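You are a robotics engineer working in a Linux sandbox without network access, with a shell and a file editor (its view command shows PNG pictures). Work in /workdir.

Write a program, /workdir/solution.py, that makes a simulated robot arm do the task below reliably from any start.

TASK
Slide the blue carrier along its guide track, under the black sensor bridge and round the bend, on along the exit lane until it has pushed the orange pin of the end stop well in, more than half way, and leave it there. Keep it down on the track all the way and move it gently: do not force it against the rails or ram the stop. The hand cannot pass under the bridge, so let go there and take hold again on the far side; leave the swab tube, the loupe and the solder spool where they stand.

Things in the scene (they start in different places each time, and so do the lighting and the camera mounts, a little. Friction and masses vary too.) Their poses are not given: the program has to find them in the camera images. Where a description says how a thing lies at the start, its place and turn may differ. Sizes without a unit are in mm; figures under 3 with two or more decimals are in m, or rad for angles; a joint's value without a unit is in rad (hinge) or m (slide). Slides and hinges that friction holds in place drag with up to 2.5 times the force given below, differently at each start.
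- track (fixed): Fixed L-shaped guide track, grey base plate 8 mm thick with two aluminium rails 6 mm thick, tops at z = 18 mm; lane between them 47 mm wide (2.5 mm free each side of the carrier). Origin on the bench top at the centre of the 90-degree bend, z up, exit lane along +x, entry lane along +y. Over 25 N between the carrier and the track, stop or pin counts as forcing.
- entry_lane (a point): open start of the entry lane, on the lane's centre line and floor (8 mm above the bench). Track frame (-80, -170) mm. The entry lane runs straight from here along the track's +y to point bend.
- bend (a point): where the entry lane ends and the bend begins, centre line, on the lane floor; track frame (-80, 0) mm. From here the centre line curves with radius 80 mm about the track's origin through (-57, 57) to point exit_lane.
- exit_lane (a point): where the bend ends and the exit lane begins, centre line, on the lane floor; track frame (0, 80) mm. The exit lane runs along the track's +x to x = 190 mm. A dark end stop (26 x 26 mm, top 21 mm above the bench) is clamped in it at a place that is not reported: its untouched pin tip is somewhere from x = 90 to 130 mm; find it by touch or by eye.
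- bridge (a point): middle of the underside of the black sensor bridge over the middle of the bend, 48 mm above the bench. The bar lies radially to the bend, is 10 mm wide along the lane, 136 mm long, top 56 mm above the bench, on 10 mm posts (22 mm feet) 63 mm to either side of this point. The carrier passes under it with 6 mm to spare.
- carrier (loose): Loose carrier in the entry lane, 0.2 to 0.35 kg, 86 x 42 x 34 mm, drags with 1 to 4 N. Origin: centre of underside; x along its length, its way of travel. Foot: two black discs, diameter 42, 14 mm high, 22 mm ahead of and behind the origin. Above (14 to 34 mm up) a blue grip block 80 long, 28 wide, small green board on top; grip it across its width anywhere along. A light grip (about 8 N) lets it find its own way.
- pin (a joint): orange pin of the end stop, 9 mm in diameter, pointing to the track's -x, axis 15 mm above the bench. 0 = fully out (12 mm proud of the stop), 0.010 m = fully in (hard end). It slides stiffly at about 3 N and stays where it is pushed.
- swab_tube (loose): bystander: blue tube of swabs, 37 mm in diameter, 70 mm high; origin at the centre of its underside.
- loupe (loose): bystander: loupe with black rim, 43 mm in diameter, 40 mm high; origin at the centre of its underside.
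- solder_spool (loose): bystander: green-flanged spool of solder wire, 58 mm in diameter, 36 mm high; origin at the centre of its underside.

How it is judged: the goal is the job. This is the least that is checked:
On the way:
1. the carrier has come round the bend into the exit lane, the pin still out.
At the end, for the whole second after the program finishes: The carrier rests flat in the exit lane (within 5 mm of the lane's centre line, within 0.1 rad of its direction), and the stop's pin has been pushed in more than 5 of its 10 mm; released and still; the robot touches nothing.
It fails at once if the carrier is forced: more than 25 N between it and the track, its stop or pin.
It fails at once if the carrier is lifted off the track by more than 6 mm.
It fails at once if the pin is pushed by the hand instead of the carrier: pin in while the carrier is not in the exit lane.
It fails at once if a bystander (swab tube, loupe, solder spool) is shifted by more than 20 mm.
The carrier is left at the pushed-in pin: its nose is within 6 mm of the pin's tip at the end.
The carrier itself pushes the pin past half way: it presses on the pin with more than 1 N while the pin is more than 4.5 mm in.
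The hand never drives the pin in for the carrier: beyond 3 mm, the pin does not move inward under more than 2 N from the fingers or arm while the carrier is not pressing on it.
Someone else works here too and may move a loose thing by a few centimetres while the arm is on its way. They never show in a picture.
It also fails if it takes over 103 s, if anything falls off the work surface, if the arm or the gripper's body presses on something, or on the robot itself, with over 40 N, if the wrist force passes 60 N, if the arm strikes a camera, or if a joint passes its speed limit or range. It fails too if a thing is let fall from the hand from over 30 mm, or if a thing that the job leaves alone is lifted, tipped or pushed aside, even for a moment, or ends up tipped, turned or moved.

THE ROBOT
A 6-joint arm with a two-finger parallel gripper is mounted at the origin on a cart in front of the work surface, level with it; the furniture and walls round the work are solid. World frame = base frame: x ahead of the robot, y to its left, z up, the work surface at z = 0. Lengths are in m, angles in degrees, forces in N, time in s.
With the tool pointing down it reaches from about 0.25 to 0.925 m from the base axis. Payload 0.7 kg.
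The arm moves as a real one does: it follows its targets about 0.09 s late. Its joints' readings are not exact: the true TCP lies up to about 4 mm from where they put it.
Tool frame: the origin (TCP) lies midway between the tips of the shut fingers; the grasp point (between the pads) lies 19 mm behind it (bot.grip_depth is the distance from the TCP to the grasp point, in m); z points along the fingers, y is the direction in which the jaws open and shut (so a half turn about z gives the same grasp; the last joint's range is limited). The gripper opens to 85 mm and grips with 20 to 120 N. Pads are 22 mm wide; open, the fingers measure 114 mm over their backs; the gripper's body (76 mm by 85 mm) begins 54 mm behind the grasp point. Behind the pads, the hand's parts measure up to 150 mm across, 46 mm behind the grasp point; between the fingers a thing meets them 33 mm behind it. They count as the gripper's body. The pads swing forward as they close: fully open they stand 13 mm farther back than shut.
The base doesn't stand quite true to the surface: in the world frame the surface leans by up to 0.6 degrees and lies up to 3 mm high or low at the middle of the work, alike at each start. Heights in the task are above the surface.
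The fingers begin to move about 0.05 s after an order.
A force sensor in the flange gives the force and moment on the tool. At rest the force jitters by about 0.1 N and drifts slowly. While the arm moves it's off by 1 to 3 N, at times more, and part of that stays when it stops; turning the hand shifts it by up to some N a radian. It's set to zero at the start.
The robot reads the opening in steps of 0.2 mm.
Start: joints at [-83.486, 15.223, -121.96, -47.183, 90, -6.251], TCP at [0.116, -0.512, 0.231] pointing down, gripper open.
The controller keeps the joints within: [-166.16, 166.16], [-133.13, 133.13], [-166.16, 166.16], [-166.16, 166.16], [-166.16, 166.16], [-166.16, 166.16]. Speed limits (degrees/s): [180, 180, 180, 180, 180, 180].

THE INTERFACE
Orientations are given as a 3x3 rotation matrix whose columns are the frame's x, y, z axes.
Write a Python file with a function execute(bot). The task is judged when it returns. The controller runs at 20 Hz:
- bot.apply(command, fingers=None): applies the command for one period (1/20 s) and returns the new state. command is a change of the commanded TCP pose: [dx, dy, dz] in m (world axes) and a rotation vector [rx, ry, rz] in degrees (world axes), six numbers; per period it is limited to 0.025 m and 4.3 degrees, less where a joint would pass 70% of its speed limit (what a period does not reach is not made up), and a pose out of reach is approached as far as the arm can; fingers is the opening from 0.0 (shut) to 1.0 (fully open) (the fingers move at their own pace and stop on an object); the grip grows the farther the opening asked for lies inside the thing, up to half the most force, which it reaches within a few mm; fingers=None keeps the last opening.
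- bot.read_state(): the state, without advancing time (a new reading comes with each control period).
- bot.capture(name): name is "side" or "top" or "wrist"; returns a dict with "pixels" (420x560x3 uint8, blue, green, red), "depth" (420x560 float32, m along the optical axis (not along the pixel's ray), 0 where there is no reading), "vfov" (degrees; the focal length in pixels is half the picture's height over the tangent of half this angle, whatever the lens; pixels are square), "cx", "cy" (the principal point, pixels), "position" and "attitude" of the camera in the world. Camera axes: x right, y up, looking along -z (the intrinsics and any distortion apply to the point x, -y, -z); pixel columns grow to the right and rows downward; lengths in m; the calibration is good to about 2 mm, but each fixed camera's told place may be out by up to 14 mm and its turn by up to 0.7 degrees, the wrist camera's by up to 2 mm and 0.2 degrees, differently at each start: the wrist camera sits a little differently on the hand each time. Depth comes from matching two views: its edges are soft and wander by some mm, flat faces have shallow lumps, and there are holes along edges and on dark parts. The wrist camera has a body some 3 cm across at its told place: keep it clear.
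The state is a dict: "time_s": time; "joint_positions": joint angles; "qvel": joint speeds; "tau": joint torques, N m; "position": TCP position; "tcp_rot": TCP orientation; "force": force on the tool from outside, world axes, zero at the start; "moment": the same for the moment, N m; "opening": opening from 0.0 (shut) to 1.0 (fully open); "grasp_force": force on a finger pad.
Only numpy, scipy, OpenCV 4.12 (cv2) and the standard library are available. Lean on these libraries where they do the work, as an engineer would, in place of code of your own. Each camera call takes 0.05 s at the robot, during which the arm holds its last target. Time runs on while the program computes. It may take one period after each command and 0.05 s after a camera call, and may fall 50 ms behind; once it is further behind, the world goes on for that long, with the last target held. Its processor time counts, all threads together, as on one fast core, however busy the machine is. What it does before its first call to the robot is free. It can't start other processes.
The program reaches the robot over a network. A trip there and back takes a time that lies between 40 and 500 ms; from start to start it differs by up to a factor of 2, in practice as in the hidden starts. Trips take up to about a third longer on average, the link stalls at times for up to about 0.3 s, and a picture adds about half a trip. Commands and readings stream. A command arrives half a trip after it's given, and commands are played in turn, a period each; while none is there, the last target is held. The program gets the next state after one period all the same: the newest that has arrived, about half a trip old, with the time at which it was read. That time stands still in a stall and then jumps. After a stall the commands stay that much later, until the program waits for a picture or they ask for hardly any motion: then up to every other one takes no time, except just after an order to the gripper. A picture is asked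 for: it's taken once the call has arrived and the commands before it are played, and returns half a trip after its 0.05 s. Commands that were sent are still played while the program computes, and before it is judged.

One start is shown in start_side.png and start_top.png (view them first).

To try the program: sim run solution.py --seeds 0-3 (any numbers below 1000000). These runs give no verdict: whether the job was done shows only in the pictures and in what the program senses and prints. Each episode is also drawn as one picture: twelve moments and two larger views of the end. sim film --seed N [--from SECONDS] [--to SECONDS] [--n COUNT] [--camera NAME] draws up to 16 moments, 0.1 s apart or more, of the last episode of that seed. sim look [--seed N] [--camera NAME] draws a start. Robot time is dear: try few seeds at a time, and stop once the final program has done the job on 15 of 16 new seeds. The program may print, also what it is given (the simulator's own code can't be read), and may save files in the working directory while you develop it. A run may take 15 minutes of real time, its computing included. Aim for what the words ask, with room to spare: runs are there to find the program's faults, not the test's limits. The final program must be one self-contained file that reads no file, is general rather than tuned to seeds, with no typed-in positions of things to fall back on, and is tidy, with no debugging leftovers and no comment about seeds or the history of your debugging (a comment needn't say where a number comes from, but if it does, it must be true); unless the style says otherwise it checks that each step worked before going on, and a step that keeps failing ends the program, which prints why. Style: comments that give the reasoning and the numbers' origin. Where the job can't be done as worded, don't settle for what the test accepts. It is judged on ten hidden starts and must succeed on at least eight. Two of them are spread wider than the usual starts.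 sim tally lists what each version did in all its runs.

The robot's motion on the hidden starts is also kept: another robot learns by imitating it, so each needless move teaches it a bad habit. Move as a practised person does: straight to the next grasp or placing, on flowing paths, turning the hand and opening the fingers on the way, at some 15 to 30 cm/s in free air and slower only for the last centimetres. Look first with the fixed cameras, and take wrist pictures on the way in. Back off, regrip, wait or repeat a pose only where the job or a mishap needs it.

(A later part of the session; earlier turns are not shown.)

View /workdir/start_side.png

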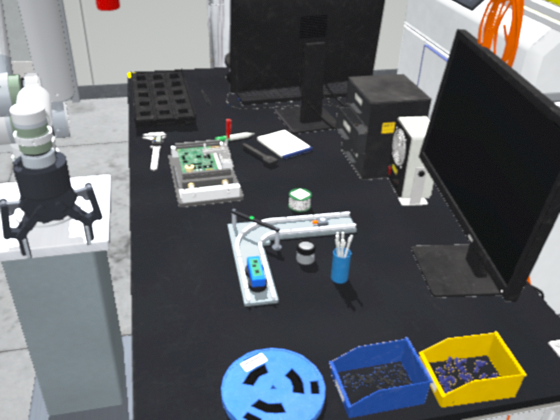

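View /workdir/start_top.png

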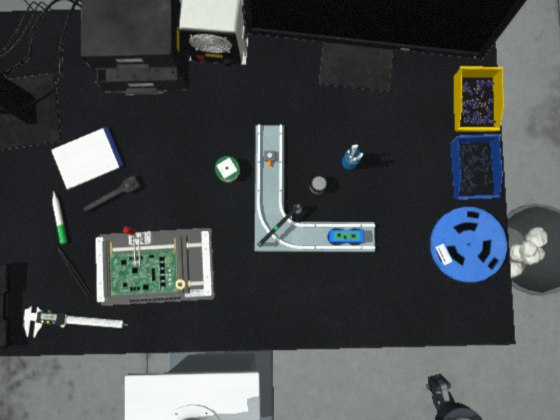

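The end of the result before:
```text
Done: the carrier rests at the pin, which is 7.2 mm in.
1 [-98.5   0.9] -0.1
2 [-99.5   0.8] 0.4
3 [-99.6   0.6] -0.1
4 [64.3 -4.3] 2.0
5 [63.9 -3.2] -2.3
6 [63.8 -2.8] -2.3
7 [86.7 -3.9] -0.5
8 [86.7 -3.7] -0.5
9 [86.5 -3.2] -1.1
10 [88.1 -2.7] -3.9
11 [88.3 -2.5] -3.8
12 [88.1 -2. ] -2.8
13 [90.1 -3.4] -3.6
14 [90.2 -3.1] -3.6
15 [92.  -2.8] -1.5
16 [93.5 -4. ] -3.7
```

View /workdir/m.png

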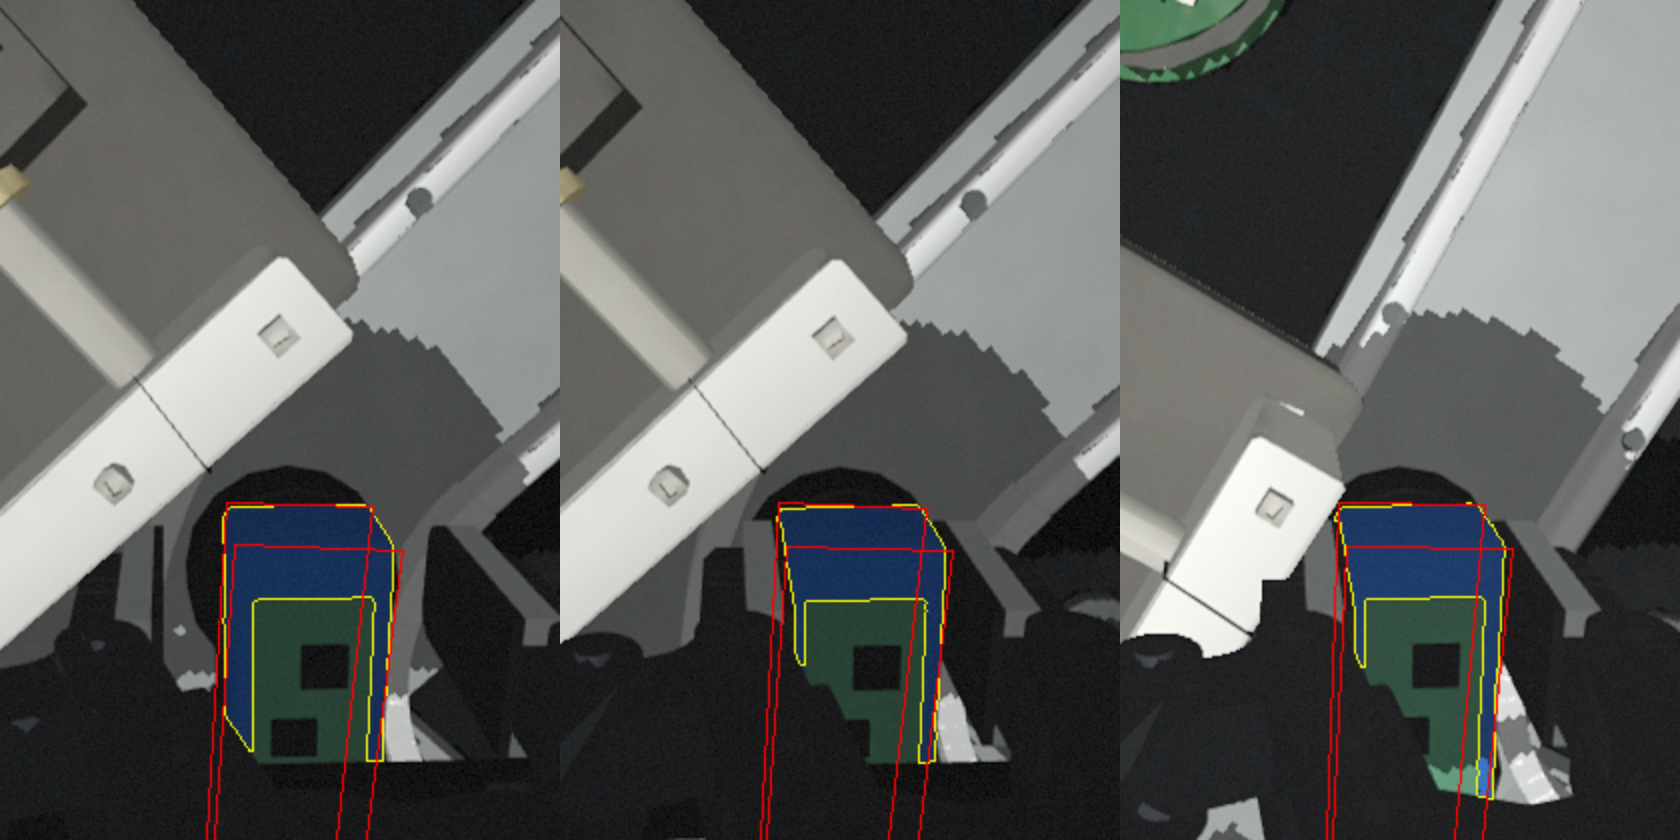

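```bash
cd /workdir; cat solution.py harness.py > dev.py; sim run dev.py --seeds 2-4
```

```text
seed 2: ran (18.73 s)
  peaks (forces smoothed over 0.04 s; joint_speed as a share of its limit): {'wrist_N': 11.9, 'joint_speed': 0.31}
  printed:
    t2.99 {'search': True} o [ 532.6 -194.9] yaw -8.50 st -89.0 grip [-30.   0.] bz -0.9 err [-0.6 -0.8  1.2] op 47.9 gf 0.0 cpu 0.08
    t4.54 {} o [ 532.3 -194.8] yaw -8.47 st -90.1 grip [-30.   0.] bz -0.6 err [ 0.3 -0.4  0.6] op 47.9 gf 0.0 cpu 0.05
    t5.14 {'holding': True} o [ 532.3 -194.8] yaw -8.48 st -90.3 grip [-29.1  -0.7] bz -0.6 err [ 0.1 -0.4  0.6] op 27.7 gf 8.5 cpu 0.05
       slide Fmin [-1.4 -2.5 -5.1] mean [ 0.7 -0.6 -3.1] max [3.  1.3 2.1] dz 0.0 2.7 trim [  1.6  -3.  -36.5]
    t8.89 {} o [ 530.5 -194.8] yaw -8.78 st 68.4 grip [-29.1  -0.7] bz -0.0 err [1.4 2.3 0.7] op 42.0 gf 0.0 cpu 0.05
    t10.88 {} o [ 530.6 -195.1] yaw -8.69 st 68.3 grip [30.  -0.7] bz 0.0 err [-0.1 -0.2  0.4] op 42.0 gf 0.0 cpu 0.06
    t11.48 {'holding': True} o [ 530.7 -195.1] yaw -8.62 st 68.3 grip [30.3  0. ] bz 0.1 err [ 0.1 -0.3  0.5] op 27.7 gf 12.7 cpu 0.03
       slide Fmin [-0.6 -3.2 -1.6] mean [ 1.3 -0.7  2.5] max [3.3 0.9 5.3] dz -0.3 0.1 trim [0.1 0.6 0. ]
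    t14.10 {'holding': True} o [ 531.1 -193.8] yaw -8.49 st 164.4 grip [30.5 -0.5] bz -0.1 err [-0.1 -0.2 -0.3] op 27.7 gf 13.1 cpu 0.07
       slide Fmin [ 1.  -1.2  1.4] mean [ 4.4 -0.4  4.2] max [9.8 0.5 9.2] dz -0.0 0.0 trim [ 0.   1.9 -0.1]
    t16.11 {'holding': True} o [ 531.  -193.8] yaw -8.52 st 189.2 grip [30.5 -0.5] bz -0.1 err [-2.1  0.3 -1.5] op 27.7 gf 13.1 cpu 0.05
    t17.39 {} o [ 531. -194.] yaw -8.50 st 189.4 grip [30.5 -0.5] bz -0.1 err [ 0.  -0.3  1. ] op 42.0 gf 0.0 cpu 0.05
    Done: the carrier rests at the pin, which is 6.6 mm in.
    data/r_375237.pkl
seed 3: ran (19.44 s, 0.05 s of it while the program computed)
  peaks (forces smoothed over 0.04 s; joint_speed as a share of its limit): {'wrist_N': 11.16, 'joint_speed': 0.33}
  printed:
    t3.13 {'search': True} o [ 487.1 -152.4] yaw 5.72 st -98.5 grip [-30.   0.] bz -0.5 err [-0.7 -0.6  1. ] op 47.9 gf 0.0 cpu 0.07
    t4.71 {} o [ 487.5 -152.5] yaw 5.60 st -99.5 grip [-30.   0.] bz 0.2 err [0.9 0.4 0.6] op 47.9 gf 0.0 cpu 0.05
    t5.33 {'holding': True} o [ 487.5 -152.5] yaw 5.60 st -99.6 grip [-29.2  -0.7] bz 0.2 err [ 0.2 -0.2  0.6] op 27.7 gf 8.3 cpu 0.04
       slide Fmin [-0.8 -1.9 -4.2] mean [2.2 0.1 2.6] max [ 4.3  1.6 11.1] dz 0.0 3.3 trim [  1.5  -0.7 -24. ]
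    t9.32 {} o [ 486.8 -152.1] yaw 5.33 st 65.6 grip [-29.2  -0.7] bz 0.9 err [-1.8  3.2 -0.9] op 42.0 gf 0.0 cpu 0.04
    t11.25 {} o [ 486.8 -152.3] yaw 5.30 st 65.1 grip [30.  -0.7] bz 1.0 err [ 0.5 -0.5  0.6] op 42.0 gf 0.0 cpu 0.05
    t11.89 {'holding': True} o [ 486.8 -152.3] yaw 5.28 st 65.1 grip [30.8 -0.5] bz 0.9 err [ 0.6 -0.4  0.7] op 27.7 gf 9.3 cpu 0.04
       slide Fmin [-0.6 -0.9 -4.1] mean [1.2 0.2 1.1] max [3.6 1.3 6.6] dz -0.1 0.5 trim [ 0.3 -0.3 -1.8]
    t14.56 {'holding': True} o [ 487.1 -151.9] yaw 5.52 st 165.8 grip [31.1 -0.8] bz 0.9 err [ 1.5 -0.3  1. ] op 27.7 gf 9.8 cpu 0.05
       slide Fmin [-1.  -1.2 -2.2] mean [ 3.2 -0.1  3. ] max [8.4 0.9 7.3] dz -0.0 0.0 trim [ 0.4  0.8 -0.4]
    t16.86 {'holding': True} o [ 487.2 -152.3] yaw 5.58 st 209.6 grip [30.9 -0.7] bz 0.8 err [-0.2 -0.4 -0.2] op 27.7 gf 8.9 cpu 0.05
    t18.04 {} o [ 487.4 -152.4] yaw 5.69 st 209.7 grip [30.9 -0.7] bz 0.7 err [-1.4  0.3 -0.6] op 42.0 gf 0.0 cpu 0.04
    Done: the carrier rests at the pin, which is 8.7 mm in.
    data/r_389575.pkl
seed 4: ran (19.17 s)
  peaks (forces smoothed over 0.04 s; joint_speed as a share of its limit): {'wrist_N': 13.9, 'joint_speed': 0.34}
  printed:
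    t2.94 {'search': True} o [ 478.4 -220.8] yaw -8.53 st -102.2 grip [-30.   0.] bz -3.8 err [-0.8 -0.4  1. ] op 47.9 gf 0.0 cpu 0.07
    t4.67 {} o [ 478.4 -221. ] yaw -8.62 st -102.1 grip [-30.   0.] bz -2.8 err [-0.2 -0.1  0.2] op 47.9 gf 0.0 cpu 0.04
    t5.26 {'holding': True} o [ 478.4 -221. ] yaw -8.63 st -102.0 grip [-30.4  -0.7] bz -2.8 err [-0.1 -0.2  0.3] op 27.7 gf 9.0 cpu 0.06
       slide Fmin [-0.8 -1.4 -5. ] mean [2.  0.2 2.1] max [ 5.7  2.1 12.5] dz -0.0 3.0 trim [ -2.7  -0.9 -25. ]
    t9.21 {} o [ 478.4 -221.2] yaw -9.35 st 64.3 grip [-30.4  -0.7] bz -2.1 err [ 2.7 -0.6  1.2] op 42.0 gf 0.0 cpu 0.04
    t11.12 {} o [ 479.  -221.8] yaw -8.90 st 64.2 grip [30.  -0.7] bz -2.0 err [-0.1 -0.3  0.4] op 42.0 gf 0.0 cpu 0.06
    t11.71 {'holding': True} o [ 478.9 -221.8] yaw -8.95 st 64.0 grip [30.8 -0.3] bz -2.0 err [ 0.2 -0.3  0.6] op 27.7 gf 9.0 cpu 0.06
       slide Fmin [-0.1 -1.5 -3.5] mean [ 2.  -0.3  2. ] max [4.3 1.  9. ] dz -0.1 0.2 trim [ 0.1 -0.   0.1]
    t14.43 {'holding': True} o [ 479.4 -222.1] yaw -8.62 st 164.5 grip [30.9 -0.7] bz -2.2 err [ 0.  -0.   0.5] op 27.7 gf 9.8 cpu 0.06
       slide Fmin [ 1.7 -0.6  3.1] mean [4.5 0.2 5.3] max [ 9.7  1.1 10.3] dz -0.1 0.0 trim [-0.1  2.  -0.3]
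    t16.68 {'holding': True} o [ 479.3 -222.2] yaw -8.67 st 212.9 grip [30.9 -0.6] bz -2.2 err [-2.1  0.5 -1.5] op 27.7 gf 9.8 cpu 0.05
    t17.83 {} o [ 479.4 -222.6] yaw -8.52 st 212.7 grip [30.9 -0.6] bz -2.5 err [0.1 0.1 0.5] op 42.0 gf 0.0 cpu 0.04
    Done: the carrier rests at the pin, which is 6.7 mm in.
    data/r_385907.pkl
seed 2 drawn, picture: /workdir/pics/film_21_2.png
seed 3 drawn, picture: /workdir/pics/film_21_3.png
seed 4 drawn, picture: /workdir/pics/film_21_4.png
3 run
```

```bash
cd /workdir; cat > jl.py <<'E'
import pickle,sys,numpy as np
from scipy.spatial.transform import Rotation as Ro
np.set_printoptions(precision=1,suppress=True,linewidth=190,floatmode='fixed',sign=' ')
def ik(p,R):
    r=np.sqrt(p[0]**2+p[1]**2-.05714**2);q1=np.arctan2(p[1],p[0])-np.arctan2(.05714,r);pit=np.pi/2-np.arcsin(R[0,2]*np.cos(q1)+R[1,2]*np.sin(q1))
    w=p[2]+1j*r-.2548-(.1672+.2158j)*np.exp(1j*pit);l1,l2=.4607,.3438
    e=np.arccos((abs(w)**2-l1**2-l2**2)/2/l1/l2);q2=np.angle(w)-np.angle(l1+l2*np.exp(1j*e));return np.array([q1,q2,-e,pit-q2-e])
def load(f):
    s0,L,P=pickle.load(open(f,'rb'));p=s0['position']+[0,-.0003,.0005];R=Ro.from_euler('z',-77.235,degrees=True).as_matrix()@np.diag([1,-1,-1]);C=[]
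    for c,f,s,n in L:
        p=p+c[:3];R=Ro.from_rotvec(c[3:],degrees=True).as_matrix()@R;C.append(ik(p,R))
    return L,np.array(C)
if __name__=='__main__':
    L,C=load(sys.argv[1]);I=[i for i,l in enumerate(L) if l[3]==int(sys.argv[2])];q0=np.radians(L[I[0]][2]['joint_positions'][:4])
    for i in I[::3]:
        s=L[i][2];print('%.2f'%s['time_s'],'cmd-4',(C[i-4]-q0)*1e3,'err',(C[i-4]-np.radians(s['joint_positions'][:4]))*1e3,'tau',s['tau'][:4],'z %.1f Fz %.1f'%(s['position'][2]*1e3,s['force'][2]))
E
for f in 375237 389575 385907; do python3 jl.py data/r_$f.pkl 4;echo; done
```

```text
5.20 cmd-4 [ 0.1  0.2  0.0  0.2] err [ 0.1  0.2  0.0  0.2] tau [ -6.8 -15.3  -0.6  -3.3] z 25.7 Fz 2.7
5.35 cmd-4 [ 0.1  0.2  0.0  0.2] err [ 0.1  0.2  0.0  0.2] tau [ -2.8 -16.3  -0.7  -3.3] z 25.7 Fz 3.2
5.48 cmd-4 [ 4.0 -1.1 -0.7 -0.4] err [ 4.0 -1.1 -0.2  0.2] tau [  8.6 -23.8  -1.5  -3.3] z 25.7 Fz 1.2
5.64 cmd-4 [11.1 -5.5 -4.1 -3.4] err [ 4.7 -4.7  0.2 -0.3] tau [  7.8 -35.7  -0.8  -3.8] z 25.7 Fz -1.4
5.80 cmd-4 [18.6 -8.7 -9.6 -8.4] err [ 1.3 -3.5  1.3 -0.6] tau [  7.3 -34.2  -0.5  -4.0] z 27.5 Fz -2.7
5.93 cmd-4 [ 29.5  -8.7 -17.8 -16.7] err [ 1.3 -1.6  0.0 -1.0] tau [  8.1 -34.0  -0.5  -4.1] z 28.4 Fz -3.1
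6.08 cmd-4 [ 45.4  -7.7 -30.7 -30.7] err [ 1.0 -0.3 -0.2 -1.3] tau [  7.5 -33.3  -0.4  -4.1] z 28.3 Fz -2.8
6.25 cmd-4 [ 62.6  -6.3 -44.2 -45.5] err [-1.5  1.0  1.0  0.6] tau [  7.3 -29.4  -0.6  -4.1] z 28.3 Fz -2.8
6.39 cmd-4 [ 80.4  -5.1 -56.9 -59.4] err [-0.5  2.2  0.1  0.1] tau [  7.2 -24.3  -0.9  -4.0] z 28.3 Fz -4.0
6.55 cmd-4 [ 98.3  -4.6 -69.3 -72.4] err [-1.4  2.8  0.7  0.6] tau [  7.0 -21.2  -0.9  -4.0] z 28.1 Fz -3.2
6.69 cmd-4 [115.1  -5.0 -80.0 -82.6] err [-0.4  2.3  0.1 -0.1] tau [  6.6 -18.9  -0.9  -4.0] z 27.9 Fz -4.0
6.84 cmd-4 [129.3  -5.3 -88.5 -90.8] err [-0.3  2.1  0.1 -0.0] tau [  7.0 -16.4  -1.1  -4.0] z 27.8 Fz -2.4
7.00 cmd-4 [142.9  -5.5 -96.2 -98.3] err [-0.9  1.9  0.5  0.4] tau [  7.1 -14.0  -1.2  -4.0] z 27.7 Fz -2.5
7.15 cmd-4 [ 156.7   -5.6 -103.7 -105.7] err [-0.9  1.7  0.5  0.4] tau [  7.1 -13.7  -1.3  -4.0] z 27.7 Fz -1.9
7.29 cmd-4 [ 170.7   -5.7 -111.3 -113.2] err [-0.1  1.7  0.1 -0.0] tau [  7.1 -13.8  -1.3  -4.0] z 27.6 Fz -2.2
7.44 cmd-4 [ 184.9   -5.7 -118.9 -120.8] err [-0.1  1.7  0.1 -0.1] tau [  7.1 -13.6  -1.4  -4.0] z 27.6 Fz -2.6
7.60 cmd-4 [ 199.3   -5.6 -126.3 -128.3] err [-0.9  1.7  0.4  0.3] tau [  7.1 -13.3  -1.4  -4.0] z 27.7 Fz -2.0
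7.75 cmd-4 [ 214.1   -5.5 -132.6 -134.6] err [-1.0  1.8  0.3  0.1] tau [  7.2 -13.1  -1.4  -4.0] z 27.7 Fz -4.0
7.90 cmd-4 [ 229.5   -5.5 -136.5 -138.6] err [-1.0  1.9  0.2 -0.2] tau [  7.2 -13.1  -1.3  -4.1] z 27.7 Fz -2.9
8.04 cmd-4 [ 245.4   -5.6 -137.7 -139.8] err [-0.1  1.8  0.0 -0.4] tau [  7.2 -13.4  -0.3  -3.9] z 27.7 Fz -2.4
8.20 cmd-4 [ 261.3   -5.7 -132.9 -135.8] err [-1.0  1.6  4.8  3.5] tau [  7.1 -13.9   6.9  -2.0] z 27.7 Fz -2.5
8.35 cmd-4 [ 277.1   -5.9 -126.6 -130.1] err [-0.8  1.4  7.2  4.7] tau [  6.3 -14.5   7.0  -1.9] z 27.6 Fz -2.4
8.50 cmd-4 [ 287.7   -6.1 -122.1 -125.5] err [-0.5  1.2  7.3  5.0] tau [  5.4 -14.7   7.3  -1.9] z 27.5 Fz -3.2
8.64 cmd-4 [ 289.6   -6.2 -120.6 -123.9] err [-0.4  1.2  4.5  3.4] tau [  5.9 -13.3   6.5  -1.6] z 27.7 Fz 0.3

5.35 cmd-4 [-0.2  0.2  0.0  0.2] err [-0.2  0.2  0.0  0.2] tau [ -7.4 -15.1  -1.0  -3.2] z 26.1 Fz 0.4
5.53 cmd-4 [-0.2  0.2  0.0  0.2] err [-0.1  0.2  0.0  0.2] tau [ -4.9 -15.6  -1.2  -3.2] z 26.1 Fz 0.4
5.67 cmd-4 [ 3.7 -0.8 -0.9 -0.7] err [ 3.8 -0.8 -0.4  0.0] tau [  7.1 -21.0  -2.0  -3.3] z 26.1 Fz 0.1
5.83 cmd-4 [10.0 -4.0 -5.7 -5.2] err [ 5.7 -3.9 -0.3  0.7] tau [  8.1 -33.0  -2.4  -2.9] z 26.1 Fz 1.4
5.97 cmd-4 [ 16.6  -8.0 -13.7 -12.7] err [ 2.7 -4.6  1.1 -1.8] tau [  7.0 -34.2  -0.8  -4.2] z 27.0 Fz -4.4
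6.11 cmd-4 [ 25.7  -8.5 -25.6 -24.5] err [ 2.1 -2.2 -0.8 -2.1] tau [  7.6 -33.2  -1.5  -4.1] z 28.5 Fz -3.3
6.28 cmd-4 [ 39.4  -7.1 -43.6 -44.0] err [ 0.1 -0.4  0.7 -0.4] tau [  7.3 -31.0  -1.2  -4.2] z 28.8 Fz -4.7
6.42 cmd-4 [ 54.0  -4.9 -63.6 -66.1] err [-0.3  1.8  0.5 -0.1] tau [  7.3 -22.1  -1.3  -4.2] z 29.2 Fz -4.5
6.58 cmd-4 [ 69.2   0.6 -83.0 -88.5] err [-0.4  5.5  0.3  0.4] tau [  7.1 -11.2  -1.9  -4.0] z 29.1 Fz -3.3
6.72 cmd-4 [  84.8    8.9 -102.0 -110.9] err [-0.2  4.6 -0.9  4.2] tau [ 8.4 -9.9 -4.5 -1.4] z 26.4 Fz 8.5
6.88 cmd-4 [ 101.0   11.2 -120.4 -130.6] err [ 0.4  4.4 -2.4  6.3] tau [ 8.4 -7.6 -5.1 -1.5] z 26.4 Fz 9.5
7.02 cmd-4 [ 116.8   10.9 -137.2 -147.2] err [ 1.1  3.8 -2.9  4.5] tau [ 7.7 -9.6 -4.6 -1.9] z 26.4 Fz 7.9
7.17 cmd-4 [ 130.0   11.2 -151.4 -161.6] err [ 0.0  3.8 -1.3  3.9] tau [ 7.7 -9.6 -4.1 -2.4] z 26.5 Fz 4.0
7.32 cmd-4 [ 142.7   11.8 -163.7 -174.5] err [ 0.7  3.4 -1.7  3.1] tau [ 7.9 -9.1 -4.2 -2.4] z 26.5 Fz 4.6
7.47 cmd-4 [ 155.8   13.5 -175.7 -188.3] err [ 1.1  3.5 -2.0  2.6] tau [ 5.0 -9.4 -3.4 -2.1] z 26.5 Fz 5.9
7.62 cmd-4 [ 169.0   14.8 -187.8 -201.6] err [ 6.8  3.9 -7.0 -2.9] tau [ 8.7 -9.5 -4.5 -2.5] z 26.6 Fz 4.0
7.78 cmd-4 [ 182.4   16.3 -200.0 -215.3] err [ 6.8  3.8 -6.9 -3.7] tau [ 7.8 -9.7 -4.2 -2.6] z 26.6 Fz 3.0
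7.92 cmd-4 [ 196.1   18.6 -212.0 -229.6] err [ 6.9  4.0 -6.5 -4.0] tau [ 7.8 -9.9 -4.2 -2.7] z 26.6 Fz 4.9
8.07 cmd-4 [ 210.6   20.7 -222.6 -242.3] err [ 8.2  4.0 -6.2 -4.1] tau [ 7.9 -9.8 -4.2 -2.7] z 26.7 Fz 3.6
8.22 cmd-4 [ 226.1   22.3 -231.4 -252.7] err [ 8.8  3.7 -5.0 -3.0] tau [  8.0 -10.0  -4.1  -2.8] z 26.7 Fz 2.5
8.37 cmd-4 [ 242.6   23.5 -237.6 -260.1] err [ 9.3  3.3 -3.4 -1.6] tau [  8.0 -10.2  -4.0  -2.9] z 26.7 Fz 3.8
8.53 cmd-4 [ 259.9   24.4 -241.2 -264.6] err [ 8.7  3.0 -1.7  0.2] tau [  8.0 -10.2  -4.0  -2.9] z 26.7 Fz 2.9
8.68 cmd-4 [ 277.0   24.2 -242.1 -265.3] err [ 8.4  2.4 -0.2  1.9] tau [  7.6 -10.6  -3.8  -3.0] z 26.8 Fz 3.8
8.82 cmd-4 [ 287.4   23.6 -241.3 -264.1] err [ 4.6  1.9  0.9  3.3] tau [  6.3 -11.9  -3.2  -2.7] z 26.8 Fz 3.2
8.97 cmd-4 [ 288.8   23.0 -240.3 -262.6] err [-0.0  1.3  1.8  4.8] tau [  6.7 -12.6  -1.8  -1.7] z 26.8 Fz 4.0

5.31 cmd-4 [ 0.0 -0.3  0.4  0.4] err [ 0.0 -0.3  0.4  0.4] tau [ -6.7 -18.4   6.9  -3.1] z 22.4 Fz 1.9
5.46 cmd-4 [ 0.0 -0.3  0.4  0.4] err [ 0.0 -0.3  0.4  0.4] tau [ -2.6 -19.5   4.9  -3.1] z 22.4 Fz 2.0
5.61 cmd-4 [ 4.1 -0.9 -3.9 -0.4] err [ 4.0 -0.9 -3.9 -0.3] tau [  8.9 -24.4  -2.2  -3.5] z 22.4 Fz 0.8
5.76 cmd-4 [11.1 -3.2 -9.4 -4.3] err [ 4.2 -3.0 -3.3  1.8] tau [  8.1 -32.5  -2.8  -2.8] z 22.4 Fz 2.6
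5.89 cmd-4 [ 18.2  -6.0 -16.3 -10.9] err [ 2.3 -3.2 -1.1 -1.7] tau [  7.2 -34.6  -1.1  -4.1] z 22.6 Fz -3.0
6.06 cmd-4 [ 28.5  -8.8 -26.1 -20.4] err [-1.2 -1.8  1.5  0.8] tau [  7.8 -32.9  -1.5  -4.0] z 24.5 Fz -4.0
6.19 cmd-4 [ 44.3  -7.5 -40.2 -35.8] err [-0.1 -0.2  0.2 -0.5] tau [  7.2 -30.7  -1.4  -4.2] z 24.9 Fz -3.2
6.35 cmd-4 [ 61.2  -4.9 -55.9 -54.0] err [-1.5  2.4  1.1  0.9] tau [  7.1 -19.7  -1.5  -4.1] z 25.4 Fz -3.5
6.49 cmd-4 [ 78.4  -0.3 -71.4 -72.4] err [-0.5  5.4  0.2  0.2] tau [  7.1 -11.8  -1.8  -4.0] z 25.2 Fz -3.0
6.65 cmd-4 [ 95.9   6.4 -86.8 -90.8] err [-1.1  3.6  0.0  5.1] tau [ 8.7 -9.4 -4.3 -1.8] z 22.6 Fz 9.9
6.81 cmd-4 [ 113.9   10.2 -101.3 -106.2] err [-1.2  4.6 -1.4  9.0] tau [ 9.0 -7.3 -5.5 -1.0] z 22.6 Fz 11.9
6.96 cmd-4 [ 131.2    9.1 -114.7 -118.4] err [-1.0  3.5 -1.4  8.6] tau [  8.4 -11.9  -5.4  -1.1] z 22.6 Fz 12.9
7.11 cmd-4 [ 145.5    8.0 -126.1 -128.8] err [-0.9  2.4 -1.4  7.9] tau [  8.7 -14.7  -5.3  -1.2] z 22.7 Fz 10.6
7.26 cmd-4 [ 159.1    6.5 -136.1 -137.2] err [-0.9  0.9 -1.3  7.8] tau [  8.7 -17.2  -5.2  -1.3] z 22.7 Fz 11.2
7.41 cmd-4 [ 173.0    5.7 -145.6 -145.9] err [-1.0  0.1 -1.0  7.2] tau [  8.4 -19.0  -5.0  -1.5] z 22.8 Fz 8.3
7.56 cmd-4 [ 187.1    4.8 -154.8 -154.2] err [-1.2 -0.8 -0.7  6.5] tau [  8.3 -20.1  -4.7  -1.9] z 22.8 Fz 8.4
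7.69 cmd-4 [ 201.3    4.6 -163.7 -163.0] err [ 0.3 -1.0 -1.3  4.4] tau [  8.0 -20.3  -4.3  -2.2] z 22.9 Fz 6.5
7.85 cmd-4 [ 215.5    4.6 -172.4 -171.7] err [-0.7 -1.1 -0.4  3.3] tau [  7.7 -19.3  -3.8  -2.9] z 22.9 Fz 3.1
8.00 cmd-4 [ 230.1    5.3 -180.0 -180.0] err [-0.9 -0.5  0.1  1.5] tau [  7.5 -16.4  -3.0  -3.6] z 23.0 Fz -0.8
8.16 cmd-4 [ 245.3    6.5 -185.5 -186.6] err [-2.0  0.6  0.7  0.1] tau [  7.2 -13.8  -2.6  -4.1] z 23.2 Fz -3.0
8.31 cmd-4 [ 261.0    7.8 -188.5 -190.9] err [-2.1  1.4  0.5 -0.2] tau [  7.1 -13.0  -2.7  -4.0] z 23.3 Fz -2.2
8.46 cmd-4 [ 277.0    9.4 -189.2 -193.3] err [-2.1  1.8  0.4  0.0] tau [  7.3 -13.2  -2.2  -3.7] z 23.1 Fz -1.1
8.61 cmd-4 [ 293.1    8.4 -185.8 -191.3] err [-1.9  0.8  3.8  2.0] tau [  6.7 -19.1   4.0  -2.6] z 23.1 Fz -1.6
8.74 cmd-4 [ 305.9    6.1 -180.2 -187.5] err [-0.2 -1.5  7.9  5.4] tau [  5.6 -21.6   5.4  -1.9] z 23.2 Fz -3.3
8.90 cmd-4 [ 309.4    6.1 -178.8 -186.6] err [-0.6 -1.5  5.1  3.0] tau [  6.1 -22.2   5.6  -1.9] z 23.1 Fz -1.5
```

```bash
cd /workdir; mkdir -p old; cp data/r_* old/; cat > idn3.py <<'E'
from jl import *
import glob,cv2
from scipy.optimize import least_squares
np.set_printoptions(precision=2)
D=[]
for f in sorted(glob.glob('old/r_*')):
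    L,C=load(f)
    for n in(4,7,8):
        I=np.array([i for i,l in enumerate(L) if l[3]==n])
        if len(I)<20:continue
        if '389575' in f and n==4:I=I[:42]
        T=np.array([L[i][2]['time_s'] for i in I]);Tc=.05*np.arange(len(I));Tc+=np.median(T-Tc)
        D.append((T,Tc,C[I],np.radians([L[i][2]['joint_positions'][:4] for i in I]),np.array([L[i][2]['tau'][:4] for i in I]),np.array([L[i][2]['force'][2] for i in I])))
def grav(Q):
    e=2.6+9.7*np.sin(Q[:,1]-Q[:,2]);return np.c_[0*e,-28.5*np.sin(Q[:,1])-e,e,0*e-2.5]
im=np.full((1200,1900,3),255,'u1')
for j in range(4):
    def mod(x,full=0):
        kp,ki,lo,hi,d,off,kd=x;r=[];E=[];Y=[]
        for T,Tc,C,Q,U,F in D:
            e=np.interp(T-d,Tc,C[:,j])-Q[:,j];e=(e-e[0]*0)*1e3+off;y=(U-grav(Q))[:,j];I=y[0]-kp*e[0];de=np.gradient(e)
            for k in range(len(e)):
                I=min(max(I+ki*e[k]*.05,lo),hi);r.append(kp*e[k]+I+kd*de[k]-y[k])
            E+=list(e);Y+=list(y)
        return (np.array(r),np.array(E),np.array(Y)) if full else np.array(r)
    fr=[7.3,9.3,4.3,1.06][j]
    f=least_squares(mod,[fr/3,fr,-fr,fr,.19,0,0],loss='soft_l1',f_scale=fr/10);print(j+1,f.x,np.median(abs(f.fun)))
    r,E,Y=mod(f.x,1);X=np.linspace(0,1899,len(r));cv2.line(im,(0,150+300*j),(1899,150+300*j),(200,200,200))
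    for v,c in((Y/fr*80,(0,0,0)),((Y+r)/fr*80,(0,0,255)),(E*15,(255,0,0))):cv2.polylines(im,[np.c_[X,150+300*j-v].astype('i4')],0,c)
for k in np.cumsum([len(d[0]) for d in D])[:-1]:cv2.line(im,(int(X[k]),0),(int(X[k]),1200),(0,200,0))
cv2.imwrite('m.png',im)
E
python3 idn3.py
```

View /workdir/m.png

```text
1 [  0.04   9.06 -19.56   6.92   0.06  -0.07   0.36] 0.2651462957998012
2 [ 0.08 10.70 -8.76 10.42  0.03 -0.43 -0.74] 0.9506418730872452
3 [ 0.02  6.02 -4.47  4.54  0.08  0.12  0.06] 0.3779313504177666
4 [-0.01  2.64 -1.39  1.16  0.18  0.09  0.09] 0.25575534330485816
```

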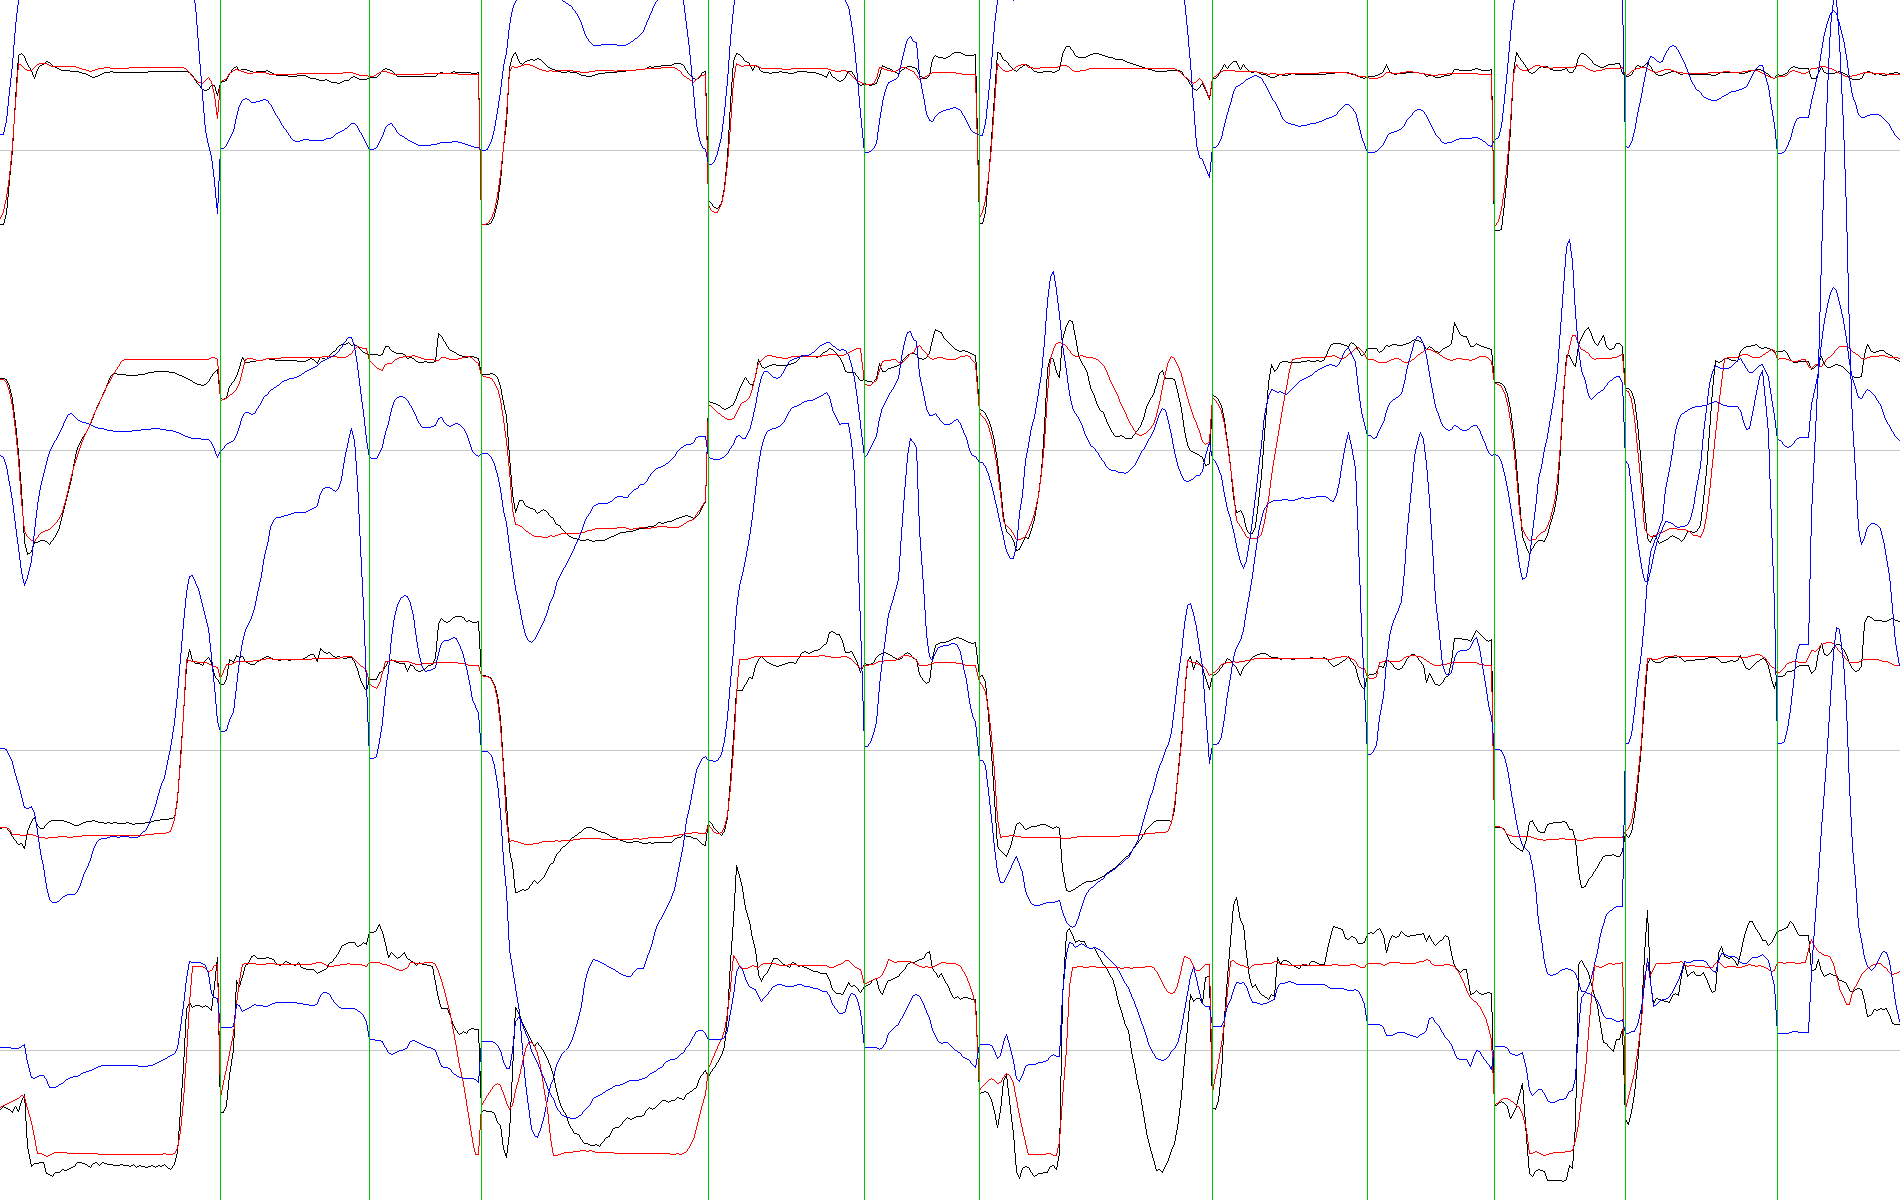

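```bash
cd /workdir; cat solution.py > probe2.py; cat >> probe2.py <<'E'
def execute(bot):
    import pickle
    a=Arm(bot);a.move([(np.array([.40,-.30,.12,a.pose[3]]),.25)]);a.hold(20)
    J=JointFriction(a.state).jacobian(np.radians(a.state['joint_positions'][:4]),a.pose[:3])
    u=np.r_[[0]*4,[-1.5]*16,[1.5]*20,[-4]*20,[4]*20,np.linspace(4,-12,50),np.linspace(-12,12,60),np.linspace(12,-28,25),np.linspace(-28,12,25),[12]*20]*1e-3;L=[]
    for x in u:a.command(a.pose,lead=J@(x*np.ones(4)));L.append(a.state)
    pickle.dump((u,L),open('data/id.pkl','wb'))
E
sim run probe2.py --seeds 2; cat > idn4.py <<'E'
import pickle,numpy as np,cv2
u,L=pickle.load(open('data/id.pkl','rb'));Q=np.radians([s['joint_positions'][:4] for s in L]);U=np.array([s['tau'][:4] for s in L]);T=np.array([s['time_s'] for s in L])
e=2.6+9.7*np.sin(Q[:,1]-Q[:,2]);U=U-np.c_[0*e,-28.5*np.sin(Q[:,1])-e,e,0*e-2.5];Q=(Q-Q[0])*1e3;u=u*1e3;Tc=.05*np.arange(len(u));T-=np.median(T-Tc)
if __name__=='__main__':
  im=np.full((1400,1900,3),255,'u1')
  for j in range(4):
    y=150+350*j;cv2.line(im,(0,y),(1899,y),(200,200,200))
    for t,v,c in((T,U[:,j]/[7.3,9.3,4.3,1.06][j]*100,(0,0,0)),(Tc+.1,u*8,(0,0,255)),(T,Q[:,j]*8,(255,0,0))):cv2.polylines(im,[np.c_[t*145,y-v].astype('i4')],0,c)
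  cv2.imwrite('m.png',im)
E
python3 idn4.py
```

View /workdir/m.png

```text
seed 2: ran (17.23 s)
  peaks (forces smoothed over 0.04 s; joint_speed as a share of its limit): {'wrist_N': 1.29, 'joint_speed': 0.16}
seed 2 drawn, picture: /workdir/pics/film_22_2.png
1 run
```

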